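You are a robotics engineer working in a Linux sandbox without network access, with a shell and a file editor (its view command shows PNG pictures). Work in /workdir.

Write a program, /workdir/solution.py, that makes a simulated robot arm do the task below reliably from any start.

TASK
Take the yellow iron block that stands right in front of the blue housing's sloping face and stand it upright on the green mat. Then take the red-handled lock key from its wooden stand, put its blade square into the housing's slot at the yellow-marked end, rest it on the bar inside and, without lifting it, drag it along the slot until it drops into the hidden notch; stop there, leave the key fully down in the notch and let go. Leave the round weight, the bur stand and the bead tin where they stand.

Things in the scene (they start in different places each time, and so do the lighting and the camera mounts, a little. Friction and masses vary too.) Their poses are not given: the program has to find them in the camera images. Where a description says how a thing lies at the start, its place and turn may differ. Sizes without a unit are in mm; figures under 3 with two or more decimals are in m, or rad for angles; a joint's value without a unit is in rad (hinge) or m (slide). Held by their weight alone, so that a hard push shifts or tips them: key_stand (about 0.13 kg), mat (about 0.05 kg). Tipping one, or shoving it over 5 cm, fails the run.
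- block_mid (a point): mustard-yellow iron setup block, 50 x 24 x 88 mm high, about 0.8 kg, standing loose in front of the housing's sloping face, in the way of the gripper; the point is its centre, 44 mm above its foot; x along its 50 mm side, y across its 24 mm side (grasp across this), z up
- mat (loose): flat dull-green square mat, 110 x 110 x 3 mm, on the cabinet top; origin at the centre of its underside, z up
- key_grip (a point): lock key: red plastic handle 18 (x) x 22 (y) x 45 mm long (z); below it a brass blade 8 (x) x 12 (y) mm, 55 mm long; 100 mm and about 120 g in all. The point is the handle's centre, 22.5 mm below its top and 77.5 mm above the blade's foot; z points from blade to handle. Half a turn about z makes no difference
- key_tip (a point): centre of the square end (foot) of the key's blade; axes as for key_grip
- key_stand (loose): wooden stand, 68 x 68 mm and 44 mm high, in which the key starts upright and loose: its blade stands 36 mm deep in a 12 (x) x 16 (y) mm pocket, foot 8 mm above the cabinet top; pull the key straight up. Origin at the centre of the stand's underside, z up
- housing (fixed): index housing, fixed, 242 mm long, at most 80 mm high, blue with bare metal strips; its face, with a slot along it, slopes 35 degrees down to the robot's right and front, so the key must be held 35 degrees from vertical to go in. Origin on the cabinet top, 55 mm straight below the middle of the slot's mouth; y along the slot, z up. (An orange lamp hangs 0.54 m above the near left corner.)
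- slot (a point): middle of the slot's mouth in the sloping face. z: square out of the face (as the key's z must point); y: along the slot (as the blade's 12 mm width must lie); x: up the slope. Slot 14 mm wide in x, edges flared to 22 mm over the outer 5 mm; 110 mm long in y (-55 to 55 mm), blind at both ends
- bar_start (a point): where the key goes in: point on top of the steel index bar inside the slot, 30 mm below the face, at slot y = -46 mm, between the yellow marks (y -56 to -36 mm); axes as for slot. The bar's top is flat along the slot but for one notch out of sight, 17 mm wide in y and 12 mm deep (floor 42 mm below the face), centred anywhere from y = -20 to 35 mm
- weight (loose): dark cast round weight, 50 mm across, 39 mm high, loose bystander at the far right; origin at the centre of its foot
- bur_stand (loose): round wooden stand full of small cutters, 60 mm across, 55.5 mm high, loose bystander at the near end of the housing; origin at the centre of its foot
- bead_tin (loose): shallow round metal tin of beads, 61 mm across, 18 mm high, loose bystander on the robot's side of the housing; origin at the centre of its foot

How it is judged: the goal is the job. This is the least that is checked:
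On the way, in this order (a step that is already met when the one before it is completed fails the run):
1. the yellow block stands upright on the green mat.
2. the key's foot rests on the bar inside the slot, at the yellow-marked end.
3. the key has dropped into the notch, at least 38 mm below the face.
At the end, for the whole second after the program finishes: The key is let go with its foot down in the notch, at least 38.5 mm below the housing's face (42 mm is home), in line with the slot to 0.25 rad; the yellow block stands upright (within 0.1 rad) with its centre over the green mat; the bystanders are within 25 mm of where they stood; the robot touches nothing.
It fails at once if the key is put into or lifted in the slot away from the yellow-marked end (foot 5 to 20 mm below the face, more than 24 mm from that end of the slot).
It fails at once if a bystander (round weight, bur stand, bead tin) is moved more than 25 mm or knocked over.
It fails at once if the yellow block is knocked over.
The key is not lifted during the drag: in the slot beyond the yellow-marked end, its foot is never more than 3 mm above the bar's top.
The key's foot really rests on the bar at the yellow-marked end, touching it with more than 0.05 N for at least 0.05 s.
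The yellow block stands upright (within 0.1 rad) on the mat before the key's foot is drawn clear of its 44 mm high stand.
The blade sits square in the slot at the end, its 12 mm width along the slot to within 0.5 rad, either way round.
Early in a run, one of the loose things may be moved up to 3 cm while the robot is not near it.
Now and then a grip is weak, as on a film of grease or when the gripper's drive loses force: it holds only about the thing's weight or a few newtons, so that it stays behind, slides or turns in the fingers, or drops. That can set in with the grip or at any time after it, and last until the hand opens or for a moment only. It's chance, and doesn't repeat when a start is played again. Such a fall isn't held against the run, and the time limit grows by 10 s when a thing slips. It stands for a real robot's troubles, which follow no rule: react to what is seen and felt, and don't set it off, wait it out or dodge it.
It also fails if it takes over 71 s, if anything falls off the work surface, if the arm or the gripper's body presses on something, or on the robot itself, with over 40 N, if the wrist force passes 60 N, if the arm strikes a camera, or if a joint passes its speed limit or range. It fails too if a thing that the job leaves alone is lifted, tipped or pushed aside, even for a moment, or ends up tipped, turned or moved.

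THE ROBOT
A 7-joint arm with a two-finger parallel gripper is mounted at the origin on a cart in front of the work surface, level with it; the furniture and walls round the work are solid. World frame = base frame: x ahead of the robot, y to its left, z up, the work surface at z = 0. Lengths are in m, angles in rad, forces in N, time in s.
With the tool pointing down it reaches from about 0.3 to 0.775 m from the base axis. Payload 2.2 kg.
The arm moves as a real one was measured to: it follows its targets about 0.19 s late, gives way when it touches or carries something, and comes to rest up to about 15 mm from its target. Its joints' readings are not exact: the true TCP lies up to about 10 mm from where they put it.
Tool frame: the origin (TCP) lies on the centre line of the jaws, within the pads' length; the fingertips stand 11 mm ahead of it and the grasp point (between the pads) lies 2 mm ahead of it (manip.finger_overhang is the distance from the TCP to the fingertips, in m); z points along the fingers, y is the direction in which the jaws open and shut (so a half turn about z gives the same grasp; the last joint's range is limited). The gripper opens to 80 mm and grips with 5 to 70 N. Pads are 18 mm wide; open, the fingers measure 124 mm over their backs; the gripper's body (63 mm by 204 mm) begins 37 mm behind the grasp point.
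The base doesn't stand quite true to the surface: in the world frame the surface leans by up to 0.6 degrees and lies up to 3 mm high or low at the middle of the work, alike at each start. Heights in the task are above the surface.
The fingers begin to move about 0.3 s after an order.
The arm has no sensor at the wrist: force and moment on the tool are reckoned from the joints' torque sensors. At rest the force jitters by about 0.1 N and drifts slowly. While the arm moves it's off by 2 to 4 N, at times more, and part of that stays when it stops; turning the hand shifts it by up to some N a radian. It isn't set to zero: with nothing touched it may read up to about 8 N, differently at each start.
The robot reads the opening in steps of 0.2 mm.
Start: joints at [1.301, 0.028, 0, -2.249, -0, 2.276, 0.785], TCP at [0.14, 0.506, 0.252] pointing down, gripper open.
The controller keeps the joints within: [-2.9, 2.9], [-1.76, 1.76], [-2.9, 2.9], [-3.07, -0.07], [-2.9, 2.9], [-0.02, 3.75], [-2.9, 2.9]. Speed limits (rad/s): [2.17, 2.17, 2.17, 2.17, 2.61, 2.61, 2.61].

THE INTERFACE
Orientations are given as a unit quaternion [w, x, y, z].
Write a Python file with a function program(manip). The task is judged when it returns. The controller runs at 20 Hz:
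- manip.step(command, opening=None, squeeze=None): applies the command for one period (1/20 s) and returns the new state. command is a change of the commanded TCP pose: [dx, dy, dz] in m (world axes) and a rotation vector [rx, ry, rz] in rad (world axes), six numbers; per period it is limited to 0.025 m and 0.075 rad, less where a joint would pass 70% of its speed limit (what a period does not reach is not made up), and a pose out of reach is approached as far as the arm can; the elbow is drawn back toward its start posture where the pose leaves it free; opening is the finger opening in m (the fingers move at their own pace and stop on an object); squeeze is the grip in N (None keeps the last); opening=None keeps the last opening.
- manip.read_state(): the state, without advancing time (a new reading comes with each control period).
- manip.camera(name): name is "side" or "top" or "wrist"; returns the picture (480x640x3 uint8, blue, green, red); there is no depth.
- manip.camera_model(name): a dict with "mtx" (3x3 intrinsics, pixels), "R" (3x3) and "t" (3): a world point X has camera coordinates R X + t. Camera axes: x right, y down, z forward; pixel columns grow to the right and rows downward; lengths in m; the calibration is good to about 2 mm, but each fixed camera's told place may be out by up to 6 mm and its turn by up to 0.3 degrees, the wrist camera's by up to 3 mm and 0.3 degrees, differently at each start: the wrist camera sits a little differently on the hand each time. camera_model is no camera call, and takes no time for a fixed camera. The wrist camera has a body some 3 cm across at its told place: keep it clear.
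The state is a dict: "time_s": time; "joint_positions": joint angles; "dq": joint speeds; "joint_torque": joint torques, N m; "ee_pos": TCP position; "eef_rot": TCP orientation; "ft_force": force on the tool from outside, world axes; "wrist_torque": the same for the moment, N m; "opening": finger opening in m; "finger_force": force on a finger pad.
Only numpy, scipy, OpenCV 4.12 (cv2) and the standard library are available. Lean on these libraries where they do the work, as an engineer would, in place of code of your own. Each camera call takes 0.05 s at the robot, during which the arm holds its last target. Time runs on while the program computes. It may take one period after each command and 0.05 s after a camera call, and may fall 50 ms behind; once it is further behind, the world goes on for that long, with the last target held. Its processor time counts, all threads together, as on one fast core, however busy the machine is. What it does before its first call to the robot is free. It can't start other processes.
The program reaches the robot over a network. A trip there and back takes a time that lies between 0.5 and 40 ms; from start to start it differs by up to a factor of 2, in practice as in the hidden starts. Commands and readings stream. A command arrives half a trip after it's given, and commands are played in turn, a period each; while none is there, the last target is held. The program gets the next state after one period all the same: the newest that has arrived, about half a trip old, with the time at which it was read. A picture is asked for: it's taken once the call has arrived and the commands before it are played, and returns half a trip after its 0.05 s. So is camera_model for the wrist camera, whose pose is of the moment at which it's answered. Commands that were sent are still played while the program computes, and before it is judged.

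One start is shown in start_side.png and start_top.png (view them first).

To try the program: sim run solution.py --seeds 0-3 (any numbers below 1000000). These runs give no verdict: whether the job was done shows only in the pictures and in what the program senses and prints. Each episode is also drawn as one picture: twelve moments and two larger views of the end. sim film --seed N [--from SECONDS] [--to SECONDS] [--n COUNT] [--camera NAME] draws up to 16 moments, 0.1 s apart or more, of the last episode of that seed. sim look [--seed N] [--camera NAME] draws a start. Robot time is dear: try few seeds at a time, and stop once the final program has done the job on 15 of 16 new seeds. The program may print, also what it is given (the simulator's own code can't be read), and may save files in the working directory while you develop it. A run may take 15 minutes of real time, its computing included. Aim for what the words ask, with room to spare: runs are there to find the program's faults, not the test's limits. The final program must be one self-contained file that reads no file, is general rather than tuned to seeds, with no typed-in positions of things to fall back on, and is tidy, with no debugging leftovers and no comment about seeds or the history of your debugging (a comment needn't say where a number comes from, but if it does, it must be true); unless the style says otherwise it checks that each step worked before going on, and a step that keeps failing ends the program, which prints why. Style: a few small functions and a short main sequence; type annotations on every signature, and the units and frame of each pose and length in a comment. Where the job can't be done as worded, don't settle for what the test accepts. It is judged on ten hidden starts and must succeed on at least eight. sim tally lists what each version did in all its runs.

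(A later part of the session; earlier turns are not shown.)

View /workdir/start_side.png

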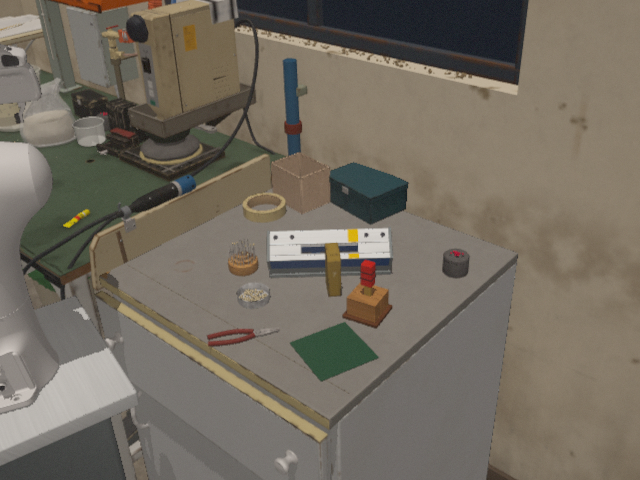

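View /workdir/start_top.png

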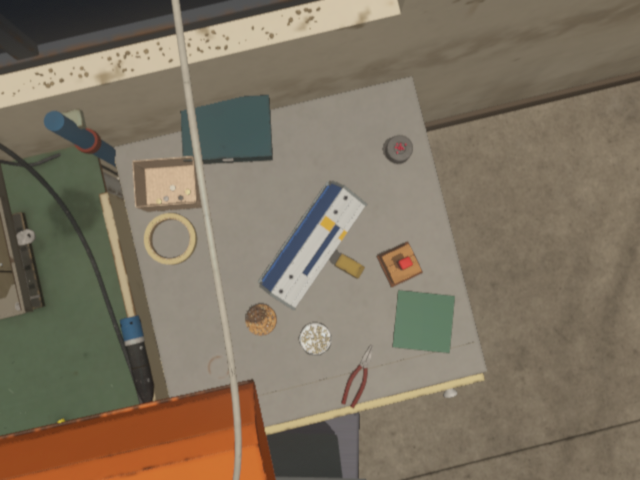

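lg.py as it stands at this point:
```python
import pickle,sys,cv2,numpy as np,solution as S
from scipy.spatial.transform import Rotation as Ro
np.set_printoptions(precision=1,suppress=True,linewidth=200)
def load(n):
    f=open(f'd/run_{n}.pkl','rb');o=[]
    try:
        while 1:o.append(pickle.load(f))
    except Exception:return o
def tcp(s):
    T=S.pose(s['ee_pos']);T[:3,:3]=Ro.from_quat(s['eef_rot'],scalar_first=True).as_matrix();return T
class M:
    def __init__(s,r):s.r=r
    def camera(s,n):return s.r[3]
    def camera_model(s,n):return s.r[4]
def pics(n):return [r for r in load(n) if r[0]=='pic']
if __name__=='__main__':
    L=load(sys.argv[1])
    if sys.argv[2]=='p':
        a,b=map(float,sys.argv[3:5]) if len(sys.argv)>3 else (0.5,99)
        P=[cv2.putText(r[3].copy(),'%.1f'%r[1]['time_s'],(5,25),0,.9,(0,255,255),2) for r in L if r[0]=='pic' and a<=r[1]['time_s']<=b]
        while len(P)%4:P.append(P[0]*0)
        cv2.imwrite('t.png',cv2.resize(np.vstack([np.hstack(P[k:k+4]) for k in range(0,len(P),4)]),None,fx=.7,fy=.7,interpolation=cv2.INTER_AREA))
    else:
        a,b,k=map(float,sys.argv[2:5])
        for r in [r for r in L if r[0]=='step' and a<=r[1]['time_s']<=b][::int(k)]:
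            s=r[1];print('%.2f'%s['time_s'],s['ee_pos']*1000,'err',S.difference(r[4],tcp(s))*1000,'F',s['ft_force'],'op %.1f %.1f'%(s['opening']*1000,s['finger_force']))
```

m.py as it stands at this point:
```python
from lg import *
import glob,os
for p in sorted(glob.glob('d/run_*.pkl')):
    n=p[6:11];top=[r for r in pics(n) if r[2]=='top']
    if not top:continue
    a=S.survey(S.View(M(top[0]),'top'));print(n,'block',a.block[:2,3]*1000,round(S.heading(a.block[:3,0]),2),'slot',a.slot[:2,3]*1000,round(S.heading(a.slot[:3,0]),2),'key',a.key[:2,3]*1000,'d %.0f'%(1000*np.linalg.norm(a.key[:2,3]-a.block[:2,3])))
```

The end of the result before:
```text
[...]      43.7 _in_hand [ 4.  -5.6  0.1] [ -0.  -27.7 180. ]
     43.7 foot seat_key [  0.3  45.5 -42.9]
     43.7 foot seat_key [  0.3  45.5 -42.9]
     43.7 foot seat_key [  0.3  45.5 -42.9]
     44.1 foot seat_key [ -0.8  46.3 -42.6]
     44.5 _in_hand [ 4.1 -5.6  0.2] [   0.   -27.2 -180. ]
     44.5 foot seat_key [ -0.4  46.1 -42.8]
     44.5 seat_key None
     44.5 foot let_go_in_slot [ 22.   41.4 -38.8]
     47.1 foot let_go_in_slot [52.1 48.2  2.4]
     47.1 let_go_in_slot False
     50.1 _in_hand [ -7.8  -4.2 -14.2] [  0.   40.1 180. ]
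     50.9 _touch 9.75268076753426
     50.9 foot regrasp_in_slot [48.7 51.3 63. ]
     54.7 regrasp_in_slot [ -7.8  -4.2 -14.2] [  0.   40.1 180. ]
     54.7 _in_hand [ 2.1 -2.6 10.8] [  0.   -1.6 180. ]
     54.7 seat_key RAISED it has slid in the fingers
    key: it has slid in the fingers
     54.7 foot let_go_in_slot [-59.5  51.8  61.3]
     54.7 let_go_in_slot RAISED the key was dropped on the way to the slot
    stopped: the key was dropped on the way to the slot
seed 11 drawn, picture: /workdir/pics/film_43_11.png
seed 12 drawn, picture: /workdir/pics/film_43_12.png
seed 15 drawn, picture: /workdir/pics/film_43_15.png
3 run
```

```bash
cd /workdir && python3 lg.py 05838 p 30 45 && cp t.png t0.png && python3 lg.py 04267 p 31 56 && cp t.png t1.png; python3 lg.py 05838 33 38.2 2; echo;  python3 lg.py 04267 34 39.4 2
```

View /workdir/t0.png

View /workdir/t1.png

```text
33.01 [616.9 -89.5  91.6] err [-2.7  1.2 -0.2  0.1  0.1  0.2] F [-5.3 -6.1  2.9] op 22.1 5.0
33.11 [615.6 -88.6  91.6] err [-2.7  1.3 -0.3  0.4  0.1  0.2] F [-7.1 -6.4  2.4] op 22.1 5.0
33.21 [614.3 -87.7  91.5] err [-2.7  1.4 -0.2  0.6 -0.1  0.2] F [-6.8 -4.7  1.6] op 22.1 5.0
33.31 [612.9 -86.9  91.4] err [-2.6  1.5 -0.1  0.8 -0.3  0.2] F [-5.8 -6.8  0.9] op 22.1 5.0
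33.41 [611.4 -86.2  91.3] err [-2.5  1.6  0.   0.9 -0.5  0.3] F [-4.9 -6.6  2. ] op 22.1 5.0
33.51 [610.1 -85.4  91.2] err [-2.4  1.8  0.2  1.2 -0.6  0.4] F [-4.5 -6.2  1.3] op 22.1 5.0
33.61 [608.7 -84.7  91.1] err [-2.4  2.   0.3  1.5 -0.6  0.5] F [-5.6 -7.6  2. ] op 22.1 5.0
33.71 [607.4 -83.9  91. ] err [-2.4  2.2  0.4  1.8 -0.8  0.6] F [-6.3 -6.3  3. ] op 22.1 5.0
33.81 [606.1 -83.2  90.9] err [-2.3  2.3  0.5  2.2 -0.9  0.7] F [-6.4 -6.8  2.2] op 22.1 5.0
33.91 [604.8 -82.4  90.8] err [-2.3  2.5  0.5  2.6 -1.1  0.8] F [-4.1 -7.3  3.3] op 22.1 5.0
34.01 [603.4 -81.5  90.8] err [-2.3  2.5  0.5  2.4 -1.1  0.7] F [-5.5 -7.2  3.1] op 22.1 5.0
34.11 [602.  -80.4  90.9] err [-2.2  2.4  0.5  2.1 -1.1  0.5] F [-6.8 -8.2  3.8] op 22.1 5.0
34.21 [600.6 -79.5  90.9] err [-2.1  2.3  0.5  1.9 -1.   0.4] F [-5.2 -5.8  2.5] op 22.1 5.0
34.31 [599.3 -78.5  90.9] err [-2.   2.3  0.5  1.6 -0.9  0.4] F [-6.5 -5.   0.9] op 22.1 5.0
34.41 [597.9 -77.6  90.9] err [-2.   2.3  0.4  1.4 -0.8  0.4] F [-6.2 -6.5  2.4] op 22.1 5.0
34.51 [596.6 -76.6  91. ] err [-2.   2.2  0.4  1.2 -0.7  0.3] F [-5.7 -6.3  1.9] op 22.1 5.0
34.61 [595.3 -75.7  91. ] err [-2.   2.2  0.4  1.2 -0.7  0.3] F [-6.6 -6.   0.5] op 22.1 5.0
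34.71 [594.  -74.7  91. ] err [-2.   2.2  0.4  1.2 -0.7  0.3] F [-6.6 -6.   1. ] op 22.1 5.0
34.81 [592.7 -73.7  91.1] err [-2.   2.1  0.3  1.1 -0.7  0.2] F [-6.  -6.3  3.2] op 22.1 5.0
34.91 [591.2 -72.6  91.1] err [-1.8  1.9  0.3  0.7 -1.  -0.3] F [-6.4 -6.1  2.2] op 22.1 5.0
35.01 [589.7 -71.5  91. ] err [-1.7  1.8  0.4  0.7 -1.1 -0.5] F [-5.4 -6.1  3.6] op 22.1 5.0
35.11 [588.2 -70.4  90.7] err [-1.5  1.5  0.7  0.7 -1.4 -0.9] F [-5.6 -4.8  1.5] op 22.6 5.1
35.21 [586.8 -69.2  90.5] err [-1.3  1.3  0.9  0.5 -1.5 -1. ] F [-6.3 -5.6  2.2] op 22.8 5.1
35.31 [585.3 -67.9  90.5] err [-1.2  1.   0.9 -0.1 -1.6 -1.3] F [-5.9 -5.8  2.5] op 22.8 5.1
35.41 [583.8 -66.5  90.3] err [-1.   0.5  1.1 -0.6 -1.8 -1.8] F [-6.1 -5.1  0.1] op 23.0 5.1
35.51 [582.4 -65.   89.9] err [-0.8 -0.1  1.5 -0.6 -2.3 -2.3] F [-5.9 -5.4  0.8] op 23.3 5.2
35.61 [581.  -63.7  89.7] err [-0.7 -0.5  1.8 -0.3 -2.5 -2.4] F [-6.8 -3.6  0.6] op 23.5 5.3
35.71 [579.7 -62.5  89.4] err [ 2.3  0.8 -2.1 -1.8 -1.5 -2.4] F [-6.8 -4.7  1.4] op 23.5 5.3
35.81 [578.9 -60.3  87.2] err [ 3.1 -1.4  0.2 -2.9 -4.8 -4.5] F [-1.6 -2.3 -4.9] op 22.8 5.2
35.91 [579.  -57.2  84.5] err [ 3.1 -4.6  2.9 -1.4 -6.3 -6.1] F [-2.2 -2.9 -5.4] op 23.3 5.3
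36.01 [579.7 -55.4  83.3] err [ 2.3 -6.3  4.1 -1.  -4.7 -5.2] F [-2.8 -4.5 -4.7] op 23.5 5.4
36.11 [580.9 -55.9  82.4] err [ 0.4 -4.2  3.6 -1.4 -3.3 -4.1] F [-4.9 -4.7 -2.4] op 23.3 4.8
36.21 [580.9 -56.4  81.9] err [-0.3 -1.9  2.6 -1.8 -3.2 -3.4] F [-4.6 -4.8 -1.8] op 23.0 4.9
36.31 [580.9 -56.6  81.7] err [-0.9 -0.   1.4 -2.  -2.5 -2.8] F [-6.3 -4.8 -1. ] op 23.0 4.9
36.47 [581.  -56.4  81.5] err [-1.7  1.5  0.1  0.1  2.5  2.1] F [-6.9 -6.9  1.3] op 22.8 5.0
36.57 [580.9 -56.4  81.5] err [-1.7  1.4  0.3  1.1  4.1  3.9] F [-6.9 -5.5  0.7] op 22.8 5.0
36.67 [580.9 -56.7  81.6] err [-1.7  1.7  0.2  1.5  4.1  4.4] F [-4.1 -2.4 -3.1] op 22.8 4.9
36.77 [581.3 -57.3  81.9] err [-2.1  2.3 -0.1  1.8  5.   5.7] F [-3.5 -2.3 -6.6] op 21.8 68.3
36.87 [581.2 -57.3  82.2] err [-2.   2.3 -0.4  1.7  5.1  5.8] F [-3.4 -3.9 -7.9] op 21.8 68.3
36.97 [581.2 -57.2  82.8] err [-2.   2.2 -1.   2.   5.4  5.9] F [-3.  -2.7 -7.7] op 21.8 68.3
37.07 [580.3 -55.7  83.2] err [-1.   0.7 -1.4  0.7  3.8  3.6] F [-4.5  0.6 -4.2] op 27.8 0.0
37.17 [579.4 -54.1  83.9] err [-0.2 -0.9 -2.  -0.   2.9  1.5] F [-4.9 -0.6 -4.5] op 37.4 0.0
37.27 [579.1 -54.   84. ] err [ 0.1 -1.  -2.2  0.7  2.3  1. ] F [-4.2 -0.7 -4.6] op 47.0 0.0
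37.37 [579.1 -54.1  83.9] err [ 0.2 -0.9 -2.1  0.3  2.4  1.1] F [-3.6 -0.5 -4.2] op 49.7 0.0
37.47 [579.  -54.1  83.8] err [ 0.2 -0.8 -2.  -0.2  2.5  1.2] F [-3.9  0.1 -4.7] op 49.9 0.0
37.57 [579.  -54.2  83.8] err [ 0.2 -1.1 -1.7 -1.5  3.2  1.2] F [-4.   0.1 -4.3] op 49.9 0.0
37.67 [578.8 -54.4  83.7] err [ 0.2 -1.9  0.1 -7.1  4.9  2.3] F [-3.   0.6 -4.2] op 49.9 0.0
37.77 [578.4 -55.3  84. ] err [  0.3  -2.3   1.7 -12.4   5.8   3.5] F [-4.4 -0.7 -5.1] op 49.9 0.0
37.87 [578.2 -56.6  85.3] err [  0.1  -2.4   2.4 -13.9   8.1   2. ] F [-4.1 -0.5 -3.4] op 49.9 0.0
37.97 [578.1 -58.2  87.3] err [  0.   -1.9   2.  -12.1   9.9  -0.9] F [-5.5 -2.  -4.5] op 49.9 0.0
38.07 [578.1 -59.9  89.4] err [-0.  -0.4  0.3 -5.5  9.6 -3.3] F [-4.6  0.  -4.3] op 49.9 0.0

34.00 [569.7 -22.7  94.6] err [-2.9  1.5  0.1  0.4 -0.   0.2] F [-2.1 -8.3  9.7] op 22.3 5.1
34.10 [568.3 -21.8  94.6] err [-2.8  1.5  0.1  0.2 -0.1  0. ] F [-1.9 -9.6 10.7] op 22.3 5.1
34.20 [566.9 -20.8  94.6] err [-2.7  1.5  0.1  0.1 -0.1 -0. ] F [-1.9 -7.1 11.1] op 22.3 5.1
34.30 [565.6 -20.   94.6] err [-2.8  1.5  0.1  0.1  0.   0.1] F [-1.9 -8.  11.5] op 22.3 5.1
34.40 [564.4 -19.1  94.6] err [-2.9  1.5  0.1  0.4  0.1  0.3] F [ 0.2 -7.7  9.7] op 22.3 5.1
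34.50 [563.1 -18.2  94.6] err [-2.9  1.5  0.1  0.6  0.   0.2] F [-2.  -7.1 10. ] op 22.3 5.1
34.60 [561.6 -17.2  94.7] err [-2.8  1.4  0.1  0.3 -0.2 -0.1] F [-1.9 -6.8 11. ] op 22.3 5.1
34.70 [560.1 -16.2  94.6] err [-2.6  1.3  0.1 -0.1 -0.3 -0.2] F [-1.2 -8.   9.7] op 22.3 5.1
34.80 [558.8 -15.3  94.6] err [-2.6  1.3  0.1 -0.2 -0.2 -0.1] F [ 0.1 -8.1  8.9] op 22.3 5.1
34.90 [557.6 -14.5  94.6] err [-2.7  1.4  0.1  0.1  0.1  0.2] F [-1.3 -8.4  9.1] op 22.3 5.1
35.00 [556.5 -13.6  94.7] err [-2.9  1.4  0.   0.6  0.2  0.4] F [-1.8 -6.8 10.8] op 22.3 5.1
35.10 [555.1 -12.6  94.8] err [-2.9  1.4 -0.   0.6 -0.1  0.2] F [-2.  -7.  10.1] op 22.3 5.1
35.20 [553.6 -11.6  94.8] err [-2.7  1.3 -0.   0.  -0.3 -0.2] F [-2.6 -7.5  9.1] op 22.3 5.1
35.30 [552.2 -10.7  94.7] err [-2.6  1.2  0.  -0.8 -0.  -0.1] F [-2.3 -8.2 10.5] op 22.3 5.1
35.40 [550.9  -9.9  94.7] err [-2.6  1.4  0.1 -0.9  0.3  0.1] F [-2.7 -6.3 10.4] op 22.3 5.1
35.50 [549.8  -9.1  94.7] err [-2.8  1.5  0.   0.   0.5  0.5] F [-1.4 -7.3 11.6] op 22.3 5.1
35.60 [548.7  -8.2  94.8] err [-3.   1.5 -0.1  0.9  0.3  0.6] F [-0.3 -6.9 10.3] op 22.3 5.1
35.70 [547.2  -7.1  94.9] err [-2.9  1.3 -0.1  1.  -0.3  0.1] F [-0.4 -7.3  9.9] op 22.3 5.1
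35.80 [545.7  -6.1  94.9] err [-2.7  1.1 -0.1 -0.2 -0.2 -0.2] F [-1.4 -6.7  9. ] op 22.3 5.1
35.90 [544.1  -5.2  94.8] err [-2.4  1.2  0.  -1.5 -0.1 -0.3] F [-3.6 -7.7 11.7] op 22.3 5.0
36.00 [542.5  -4.2  94.6] err [-2.2  1.1  0.2 -2.  -0.2 -0.6] F [-1.5 -6.5  9.1] op 22.6 5.1
36.10 [541.1  -3.1  94.5] err [-2.1  0.9  0.3 -1.  -0.6 -0.7] F [-1.9 -6.3  8.9] op 22.6 5.1
36.20 [539.7  -1.8  94.4] err [-1.9  0.5  0.3 -0.2 -1.2 -1.2] F [-2.6 -6.7 10.4] op 22.6 5.1
36.30 [538.1  -0.4  94.3] err [-1.7  0.   0.4  0.2 -1.9 -1.7] F [-3.  -8.1 11.5] op 22.8 5.2
36.40 [536.5   1.2  94.2] err [-1.4 -0.6  0.6 -0.8 -2.1 -2.4] F [-3.7 -6.4  8.3] op 23.0 5.2
36.50 [534.8   2.3  94. ] err [-1.  -0.9  0.8 -1.9 -2.2 -2.7] F [-3.  -6.4  8.6] op 23.0 5.2
36.60 [533.2   3.3  93.6] err [-0.8 -1.   1.2 -2.5 -2.2 -2.9] F [-1.5 -6.5  9.1] op 23.3 5.3
36.70 [531.    5.2  92.6] err [ 0.1 -2.   2.1 -3.9 -4.6 -4.7] F [ 0.6 -1.6  1.6] op 22.8 4.8
36.80 [528.1   7.6  91.1] err [  2.9  -1.4  -0.9   6.3 -14.5  -7.4] F [ 0.5 -2.3  2.2] op 23.5 5.4
36.90 [528.6   8.3  89.6] err [ 2.4 -2.1  0.6  9.6 -8.5 -9.2] F [ 1.9 -2.6  3.8] op 23.5 5.3
37.00 [529.4   9.6  87.2] err [ 1.6 -3.4  2.9  7.2 -7.  -5.9] F [ 0.9 -4.7  2.3] op 23.5 5.4
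37.10 [530.2  10.4  86. ] err [ 0.8 -4.2  4.2  3.  -6.4 -3.7] F [ 1.9 -3.   3. ] op 23.5 5.4
37.20 [530.7  10.6  85.4] err [ 0.1 -3.1  3.3 -0.6 -5.4 -3.3] F [ 1.5 -3.1  3.7] op 23.5 5.2
37.30 [531.1  10.7  84.3] err [-0.4 -1.9  3.  -2.8 -3.5 -2.7] F [-0.9 -4.6  7.4] op 23.5 5.1
37.40 [531.4  10.3  84.1] err [-0.9 -0.1  1.8 -2.2 -1.  -0.9] F [-1.  -5.1  7.2] op 23.3 4.9
37.56 [531.9  10.4  84. ] err [-1.5  1.1  0.4 -0.4  1.5  1.6] F [-0.8 -5.8  9.7] op 23.0 5.0
37.66 [532.3  10.4  84.1] err [-1.9  1.1  0.2  0.9  3.2  3.4] F [-1.6 -8.6 11. ] op 23.0 5.0
37.76 [532.3  10.1  84.1] err [-1.8  1.4  0.2  1.6  3.1  3.8] F [-0.4 -5.6  7.2] op 23.0 5.0
37.86 [532.6   9.5  84.4] err [-2.2  2.  -0.   2.1  4.2  4.9] F [ 2.7 -4.7  2.3] op 21.8 68.1
37.96 [532.7   9.7  85.2] err [-2.3  1.8 -0.8  0.6  5.2  5.5] F [ 2.  -4.5  2.5] op 21.8 68.2
38.06 [532.6   9.8  86. ] err [-2.2  1.7 -1.7 -0.3  6.2  5.8] F [ 2.6 -4.5  1.6] op 21.8 68.2
38.16 [531.2  11.   85.7] err [-0.8  0.6 -1.4 -0.9  4.2  3.7] F [ 1.1 -3.2  2.3] op 27.4 0.0
38.26 [529.2  12.5  85.1] err [ 1.2 -0.9 -0.7 -1.3  1.4  0.7] F [ 0.1 -1.8  2.5] op 36.7 0.0
38.36 [528.7  12.6  84.9] err [ 1.7 -1.  -0.5 -1.   0.8  0.3] F [ 0.2 -2.   2.5] op 46.6 0.0
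38.46 [528.8  12.4  84.9] err [ 1.7 -0.8 -0.5 -0.7  0.9  0.5] F [ 0.  -1.2  2.9] op 49.7 0.0
38.56 [528.9  12.1  84.9] err [ 1.5 -0.6 -0.6 -0.6  1.2  0.9] F [-0.6 -0.9  4.1] op 49.9 0.0
38.66 [529.1  11.8  84.9] err [ 1.2 -0.5 -0.2 -0.8  1.8  1.4] F [-1.7 -1.1  4. ] op 49.9 0.0
38.76 [529.3  11.6  85.1] err [ 0.6 -1.6  1.6 -3.   1.9  3. ] F [-1.1 -0.4  3.5] op 49.9 0.0
38.86 [529.6  11.8  86.8] err [-0.3 -3.2  2.3 -7.8  1.6  5.3] F [-0.5 -1.1  0.5] op 49.9 0.0
38.96 [530.1  11.1  89.7] err [ -1.4  -4.    1.9 -10.1   3.2   4.8] F [ 1.  -0.9  2.2] op 49.9 0.0
39.06 [530.1   9.4  92.7] err [-1.9 -3.5  0.9 -9.5  4.9  3.1] F [ 1.  -1.5  3.1] op 49.9 0.0
39.16 [529.6   7.2  95. ] err [-1.4 -1.6 -1.  -5.6  5.2  1.2] F [0.2 0.1 5. ] op 49.9 0.0
39.26 [529.3   5.7  95.7] err [-1.1 -0.  -1.7  0.1  4.4 -0.3] F [ 1.  -1.5  3.2] op 49.9 0.0
```

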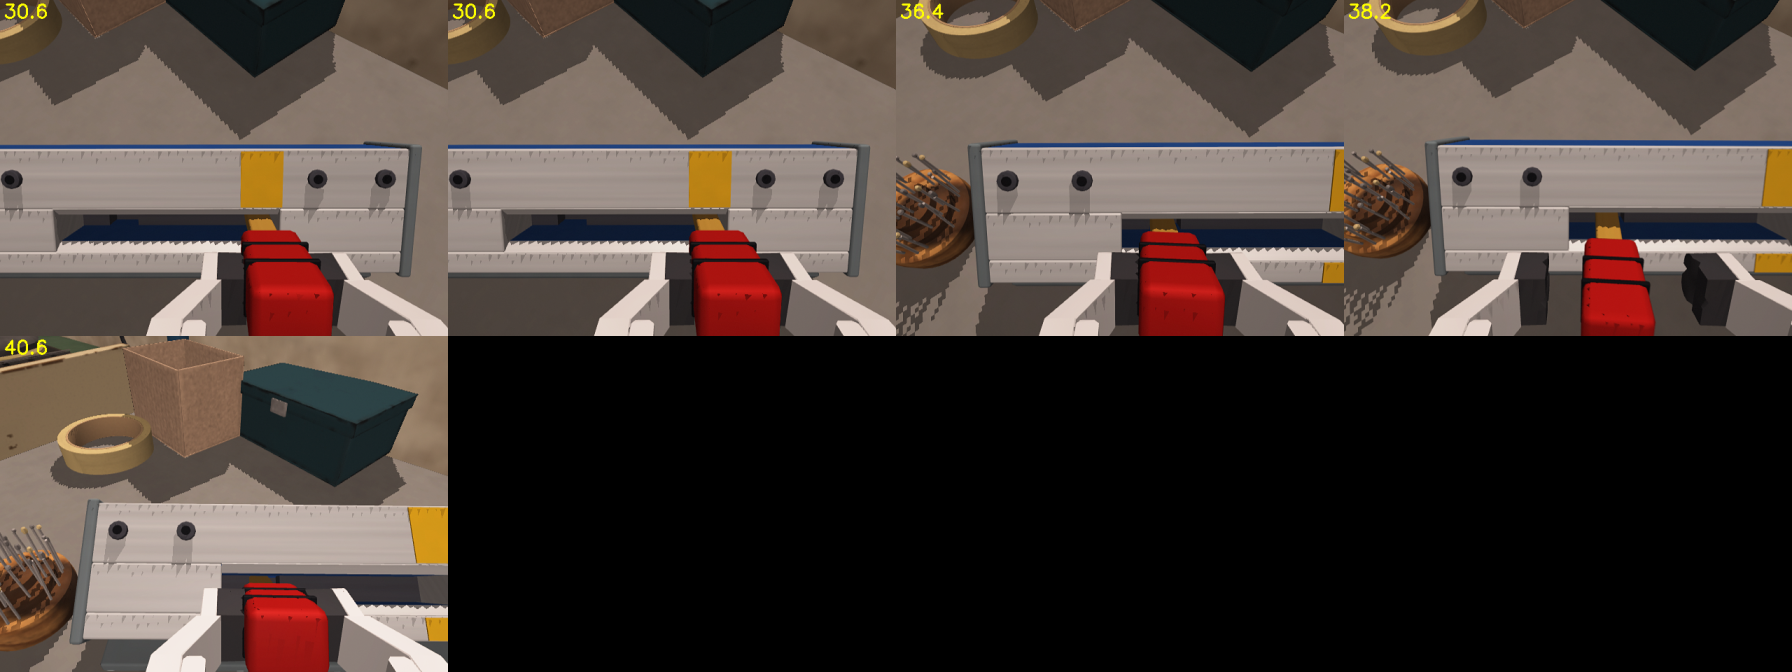

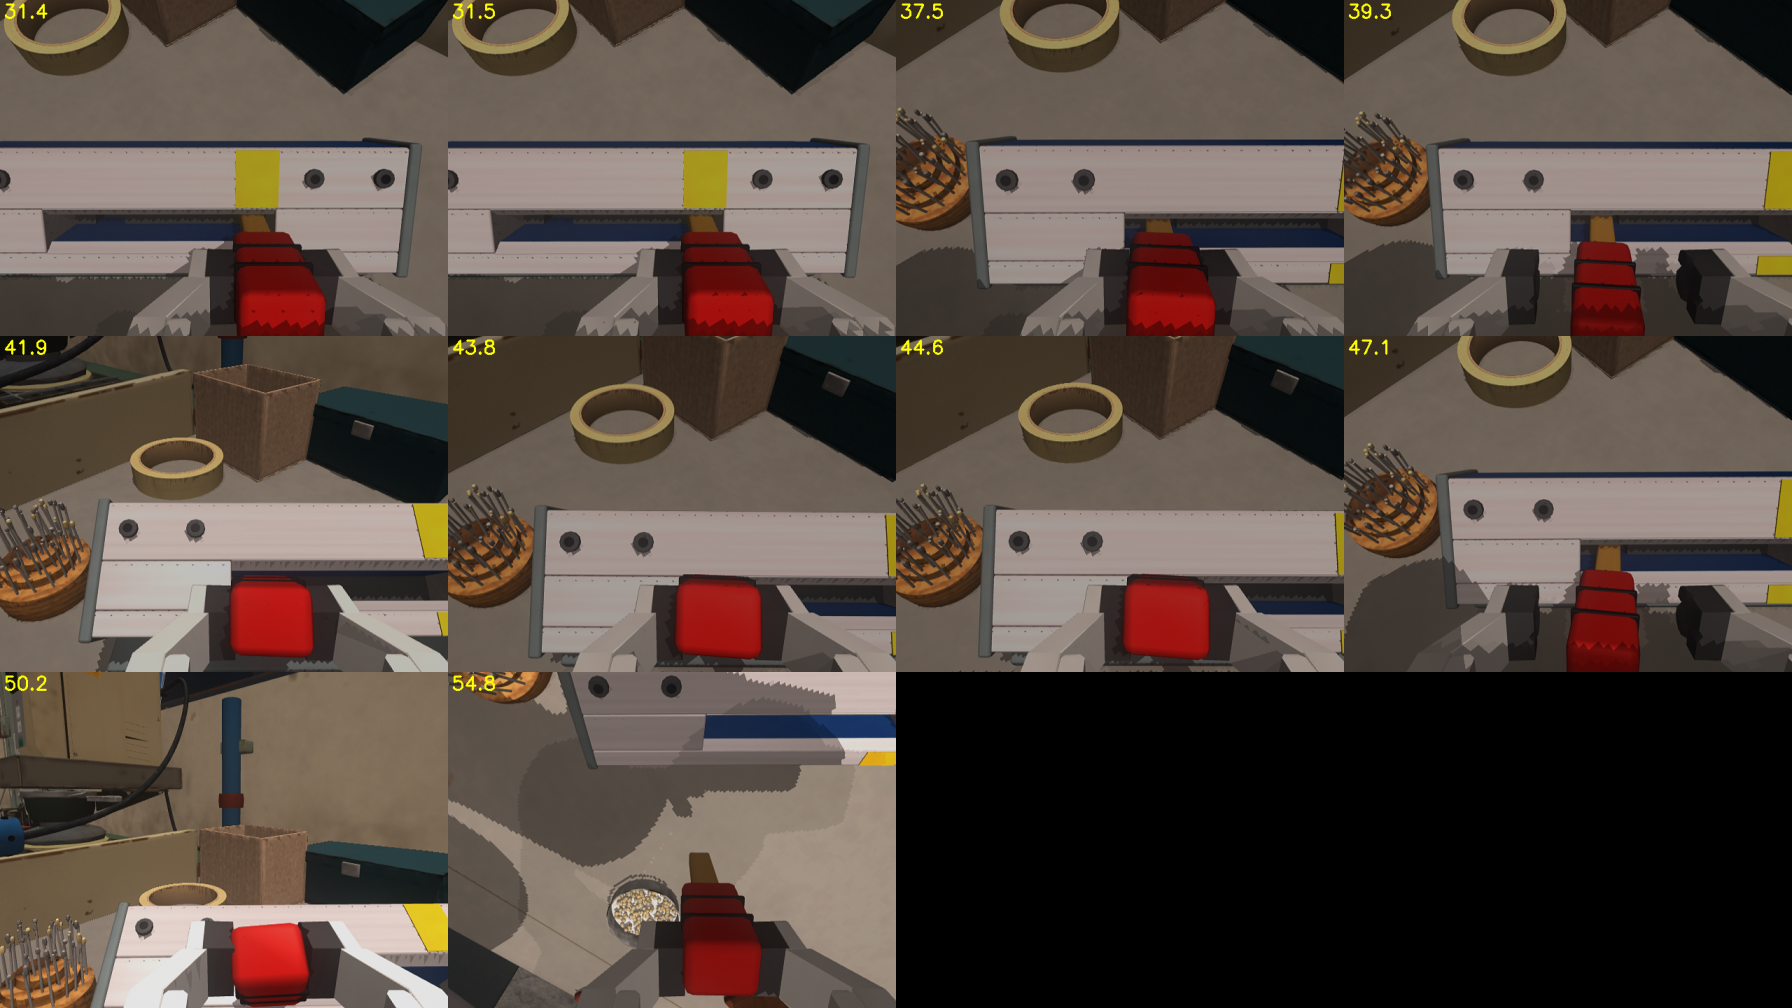

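```bash
cd /workdir && cat > m.py <<'E'
from lg import *
import re
# released-key pictures: fit in a slot frame built from the last seated hand pose
for n in ['05838','04267','07445','04357','04543','04365','03462','03565','04737','07839','07007','04828']:
    P=[r for r in pics(n) if r[2]=='wrist'];i=[k for k in range(1,len(P)) if P[k][1]['opening']>.04 and P[k-1][1]['opening']<.024 and tcp(P[k][1])[2,2]>-.9]
    if not i:continue
    r=P[i[0]];T=tcp(r[1]);az=S.heading(T[:3,0]);mount=S.View(M(P[0]),'wrist').world@tcp(P[0][1]);v=S.View(M(r),'wrist')
    h=S.relative(S.relative(S.View(M(P[i[0]-1]),'wrist').world,mount),S.fit(S.View(M(P[i[0]-1]),'wrist'),S.HANDLE,tcp(P[i[0]-1][1])@np.linalg.inv(S.GRASP),'xyzY',.02))
    k0=tcp(P[i[0]-1][1])@h@S.FOOT;F=S.pose(k0[:3,3],z=az,y=-S.SLOPE);o=[]
    for lean in (.15,.19,.24):
        g=F@S.pose((.003,0,.005),y=-lean)@np.linalg.inv(S.FOOT)
        try:o.append(S.foot_of(F,S.fit(v,S.HANDLE,g,'xyz',.03))*1000)
        except S.Failure as e:o.append('FAIL')
    print(n,*o)
E
python3 m.py
```

```text
05838 [-11.2  -0.3 -11.7] [-8.  -0.1 -9.4] [-4.4 -0.1 -7.6]
04267 [-14.4  -1.1 -11.6] [-11.6  -1.  -10.3] [-8.1 -1.  -8.8]
07445 [ 0.4 -1.2 -1.6] [ 3.4 -1.1  0.2] [ 7.1 -1.1  2.1]
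04357 [ 1.7 -0.6  0.9] [ 4.8 -0.5  2.8] [ 8.5 -0.5  4.7]
04543 [ 3.1 -0.   0.2] [6.2 0.  2.1] [9.8 0.1 4.1]
04365 [ 0.   0.2 -3.8] [ 3.1  0.3 -2. ] [ 6.7  0.3 -0.1]
03462 [ 0.9  0.3 -2.1] [ 4.   0.3 -0.2] [7.7 0.4 1.8]
03565 [ 2.3 -0.2 -1.6] [ 5.4 -0.2  0.3] [ 9.  -0.1  2.2]
04737 [ 0.9 -0.5 -3.6] [ 3.9 -0.5 -1.6] [ 7.5 -0.5  0.8]
07839 [ 0.8  0.  -3. ] [ 3.9  0.1 -0.8] [7.5 0.2 1.5]
07007 [ 2.2 -0.6  0.5] [ 5.3 -0.6  2.7] [ 8.9 -0.5  4.9]
04828 [ 2.4 -1.2  1. ] [ 5.5 -1.1  3.1] [ 9.1 -1.   5.3]
```

```bash
cd /workdir && cat > m.py <<'E'
from lg import *
import old as O
f=lambda T:np.r_[T[:3,3]*1000,Ro.from_matrix(T[:3,:3]).as_euler('ZYX',degrees=True)]
o=[]
for n,ts in [('05838',(30.5,36.4,38.1)),('04267',(31.4,37.5,39.3))]:
    P=[r for r in pics(n) if r[2]=='wrist'];mount=S.View(M(P[0]),'wrist').world@tcp(P[0][1]);row=[]
    for t in ts:
        r=min(P,key=lambda r:abs(r[1]['time_s']-t));v=S.View(M(r),'wrist');g=S.relative(v.world,mount);G=g@np.linalg.inv(S.GRASP);im=cv2.resize(r[3],None,fx=3,fy=3)
        a=S.fit(v,S.HANDLE,G,'xyzY',.02);print(n,t,f(S.relative(g,a)),f(S.relative(g,S.fit(v,S.HANDLE,G,'xyzXY',.02))),f(S.relative(g,S.fit(v,S.HANDLE,G,'xyz',.02))))
        for p in S.edge_pixels(v,'red',S.placed(G,S.HANDLE[0][1]),.02):cv2.circle(im,tuple((p*3+1).astype(int)),2,(255,255,0),-1)
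        cv2.polylines(im,[(v.outline(S.placed(a,S.HANDLE[0][1]))*3+1).astype(np.int32)],True,(0,255,0),1)
        row.append(im[860:,850:1550])
    o.append(np.hstack(row))
cv2.imwrite('t.png',np.vstack(o))
E
python3 m.py
```

View /workdir/t.png

```text
05838 30.5 [   0.     0.5    2.4    0.    -9.6 -180. ] [  0.4   0.3   1.8   0.   -9.8 179.4] [  -0.6    0.7    2.8    0.    -8.  -180. ]
05838 36.4 [  -0.8    0.7   -2.3    0.    -0.8 -180. ] [  0.5  -0.    0.7   0.1 -10.3 175.2] [  -4.7    1.9    8.5    0.    -8.  -180. ]
05838 38.1 [-15.4   0.3  11.1   0.   16.2 180. ] [-11.6  -0.8  11.3  -0.3  -0.9 174.9] [ -16.7    1.1   23.3    0.    -8.  -180. ]
04267 31.4 [   0.5   -2.6   -0.2    0.    -8.7 -180. ] [  1.   -2.7  -1.    0.   -9.1 179.4] [   0.2   -2.5   -0.1    0.    -8.  -180. ]
04267 37.5 [  1.8  -3.8  -9.1   0.    3.  180. ] [  1.2  -3.3  -2.2   0.   -8.1 175.1] [ -0.9  -3.3   1.5   0.   -8.  180. ]
04267 39.3 [-15.9  -3.6   7.7   0.   21.  180. ] [-12.8  -4.    9.7  -0.4   0.9 175. ] [ -17.7   -2.9   21.9    0.    -8.  -180. ]
```

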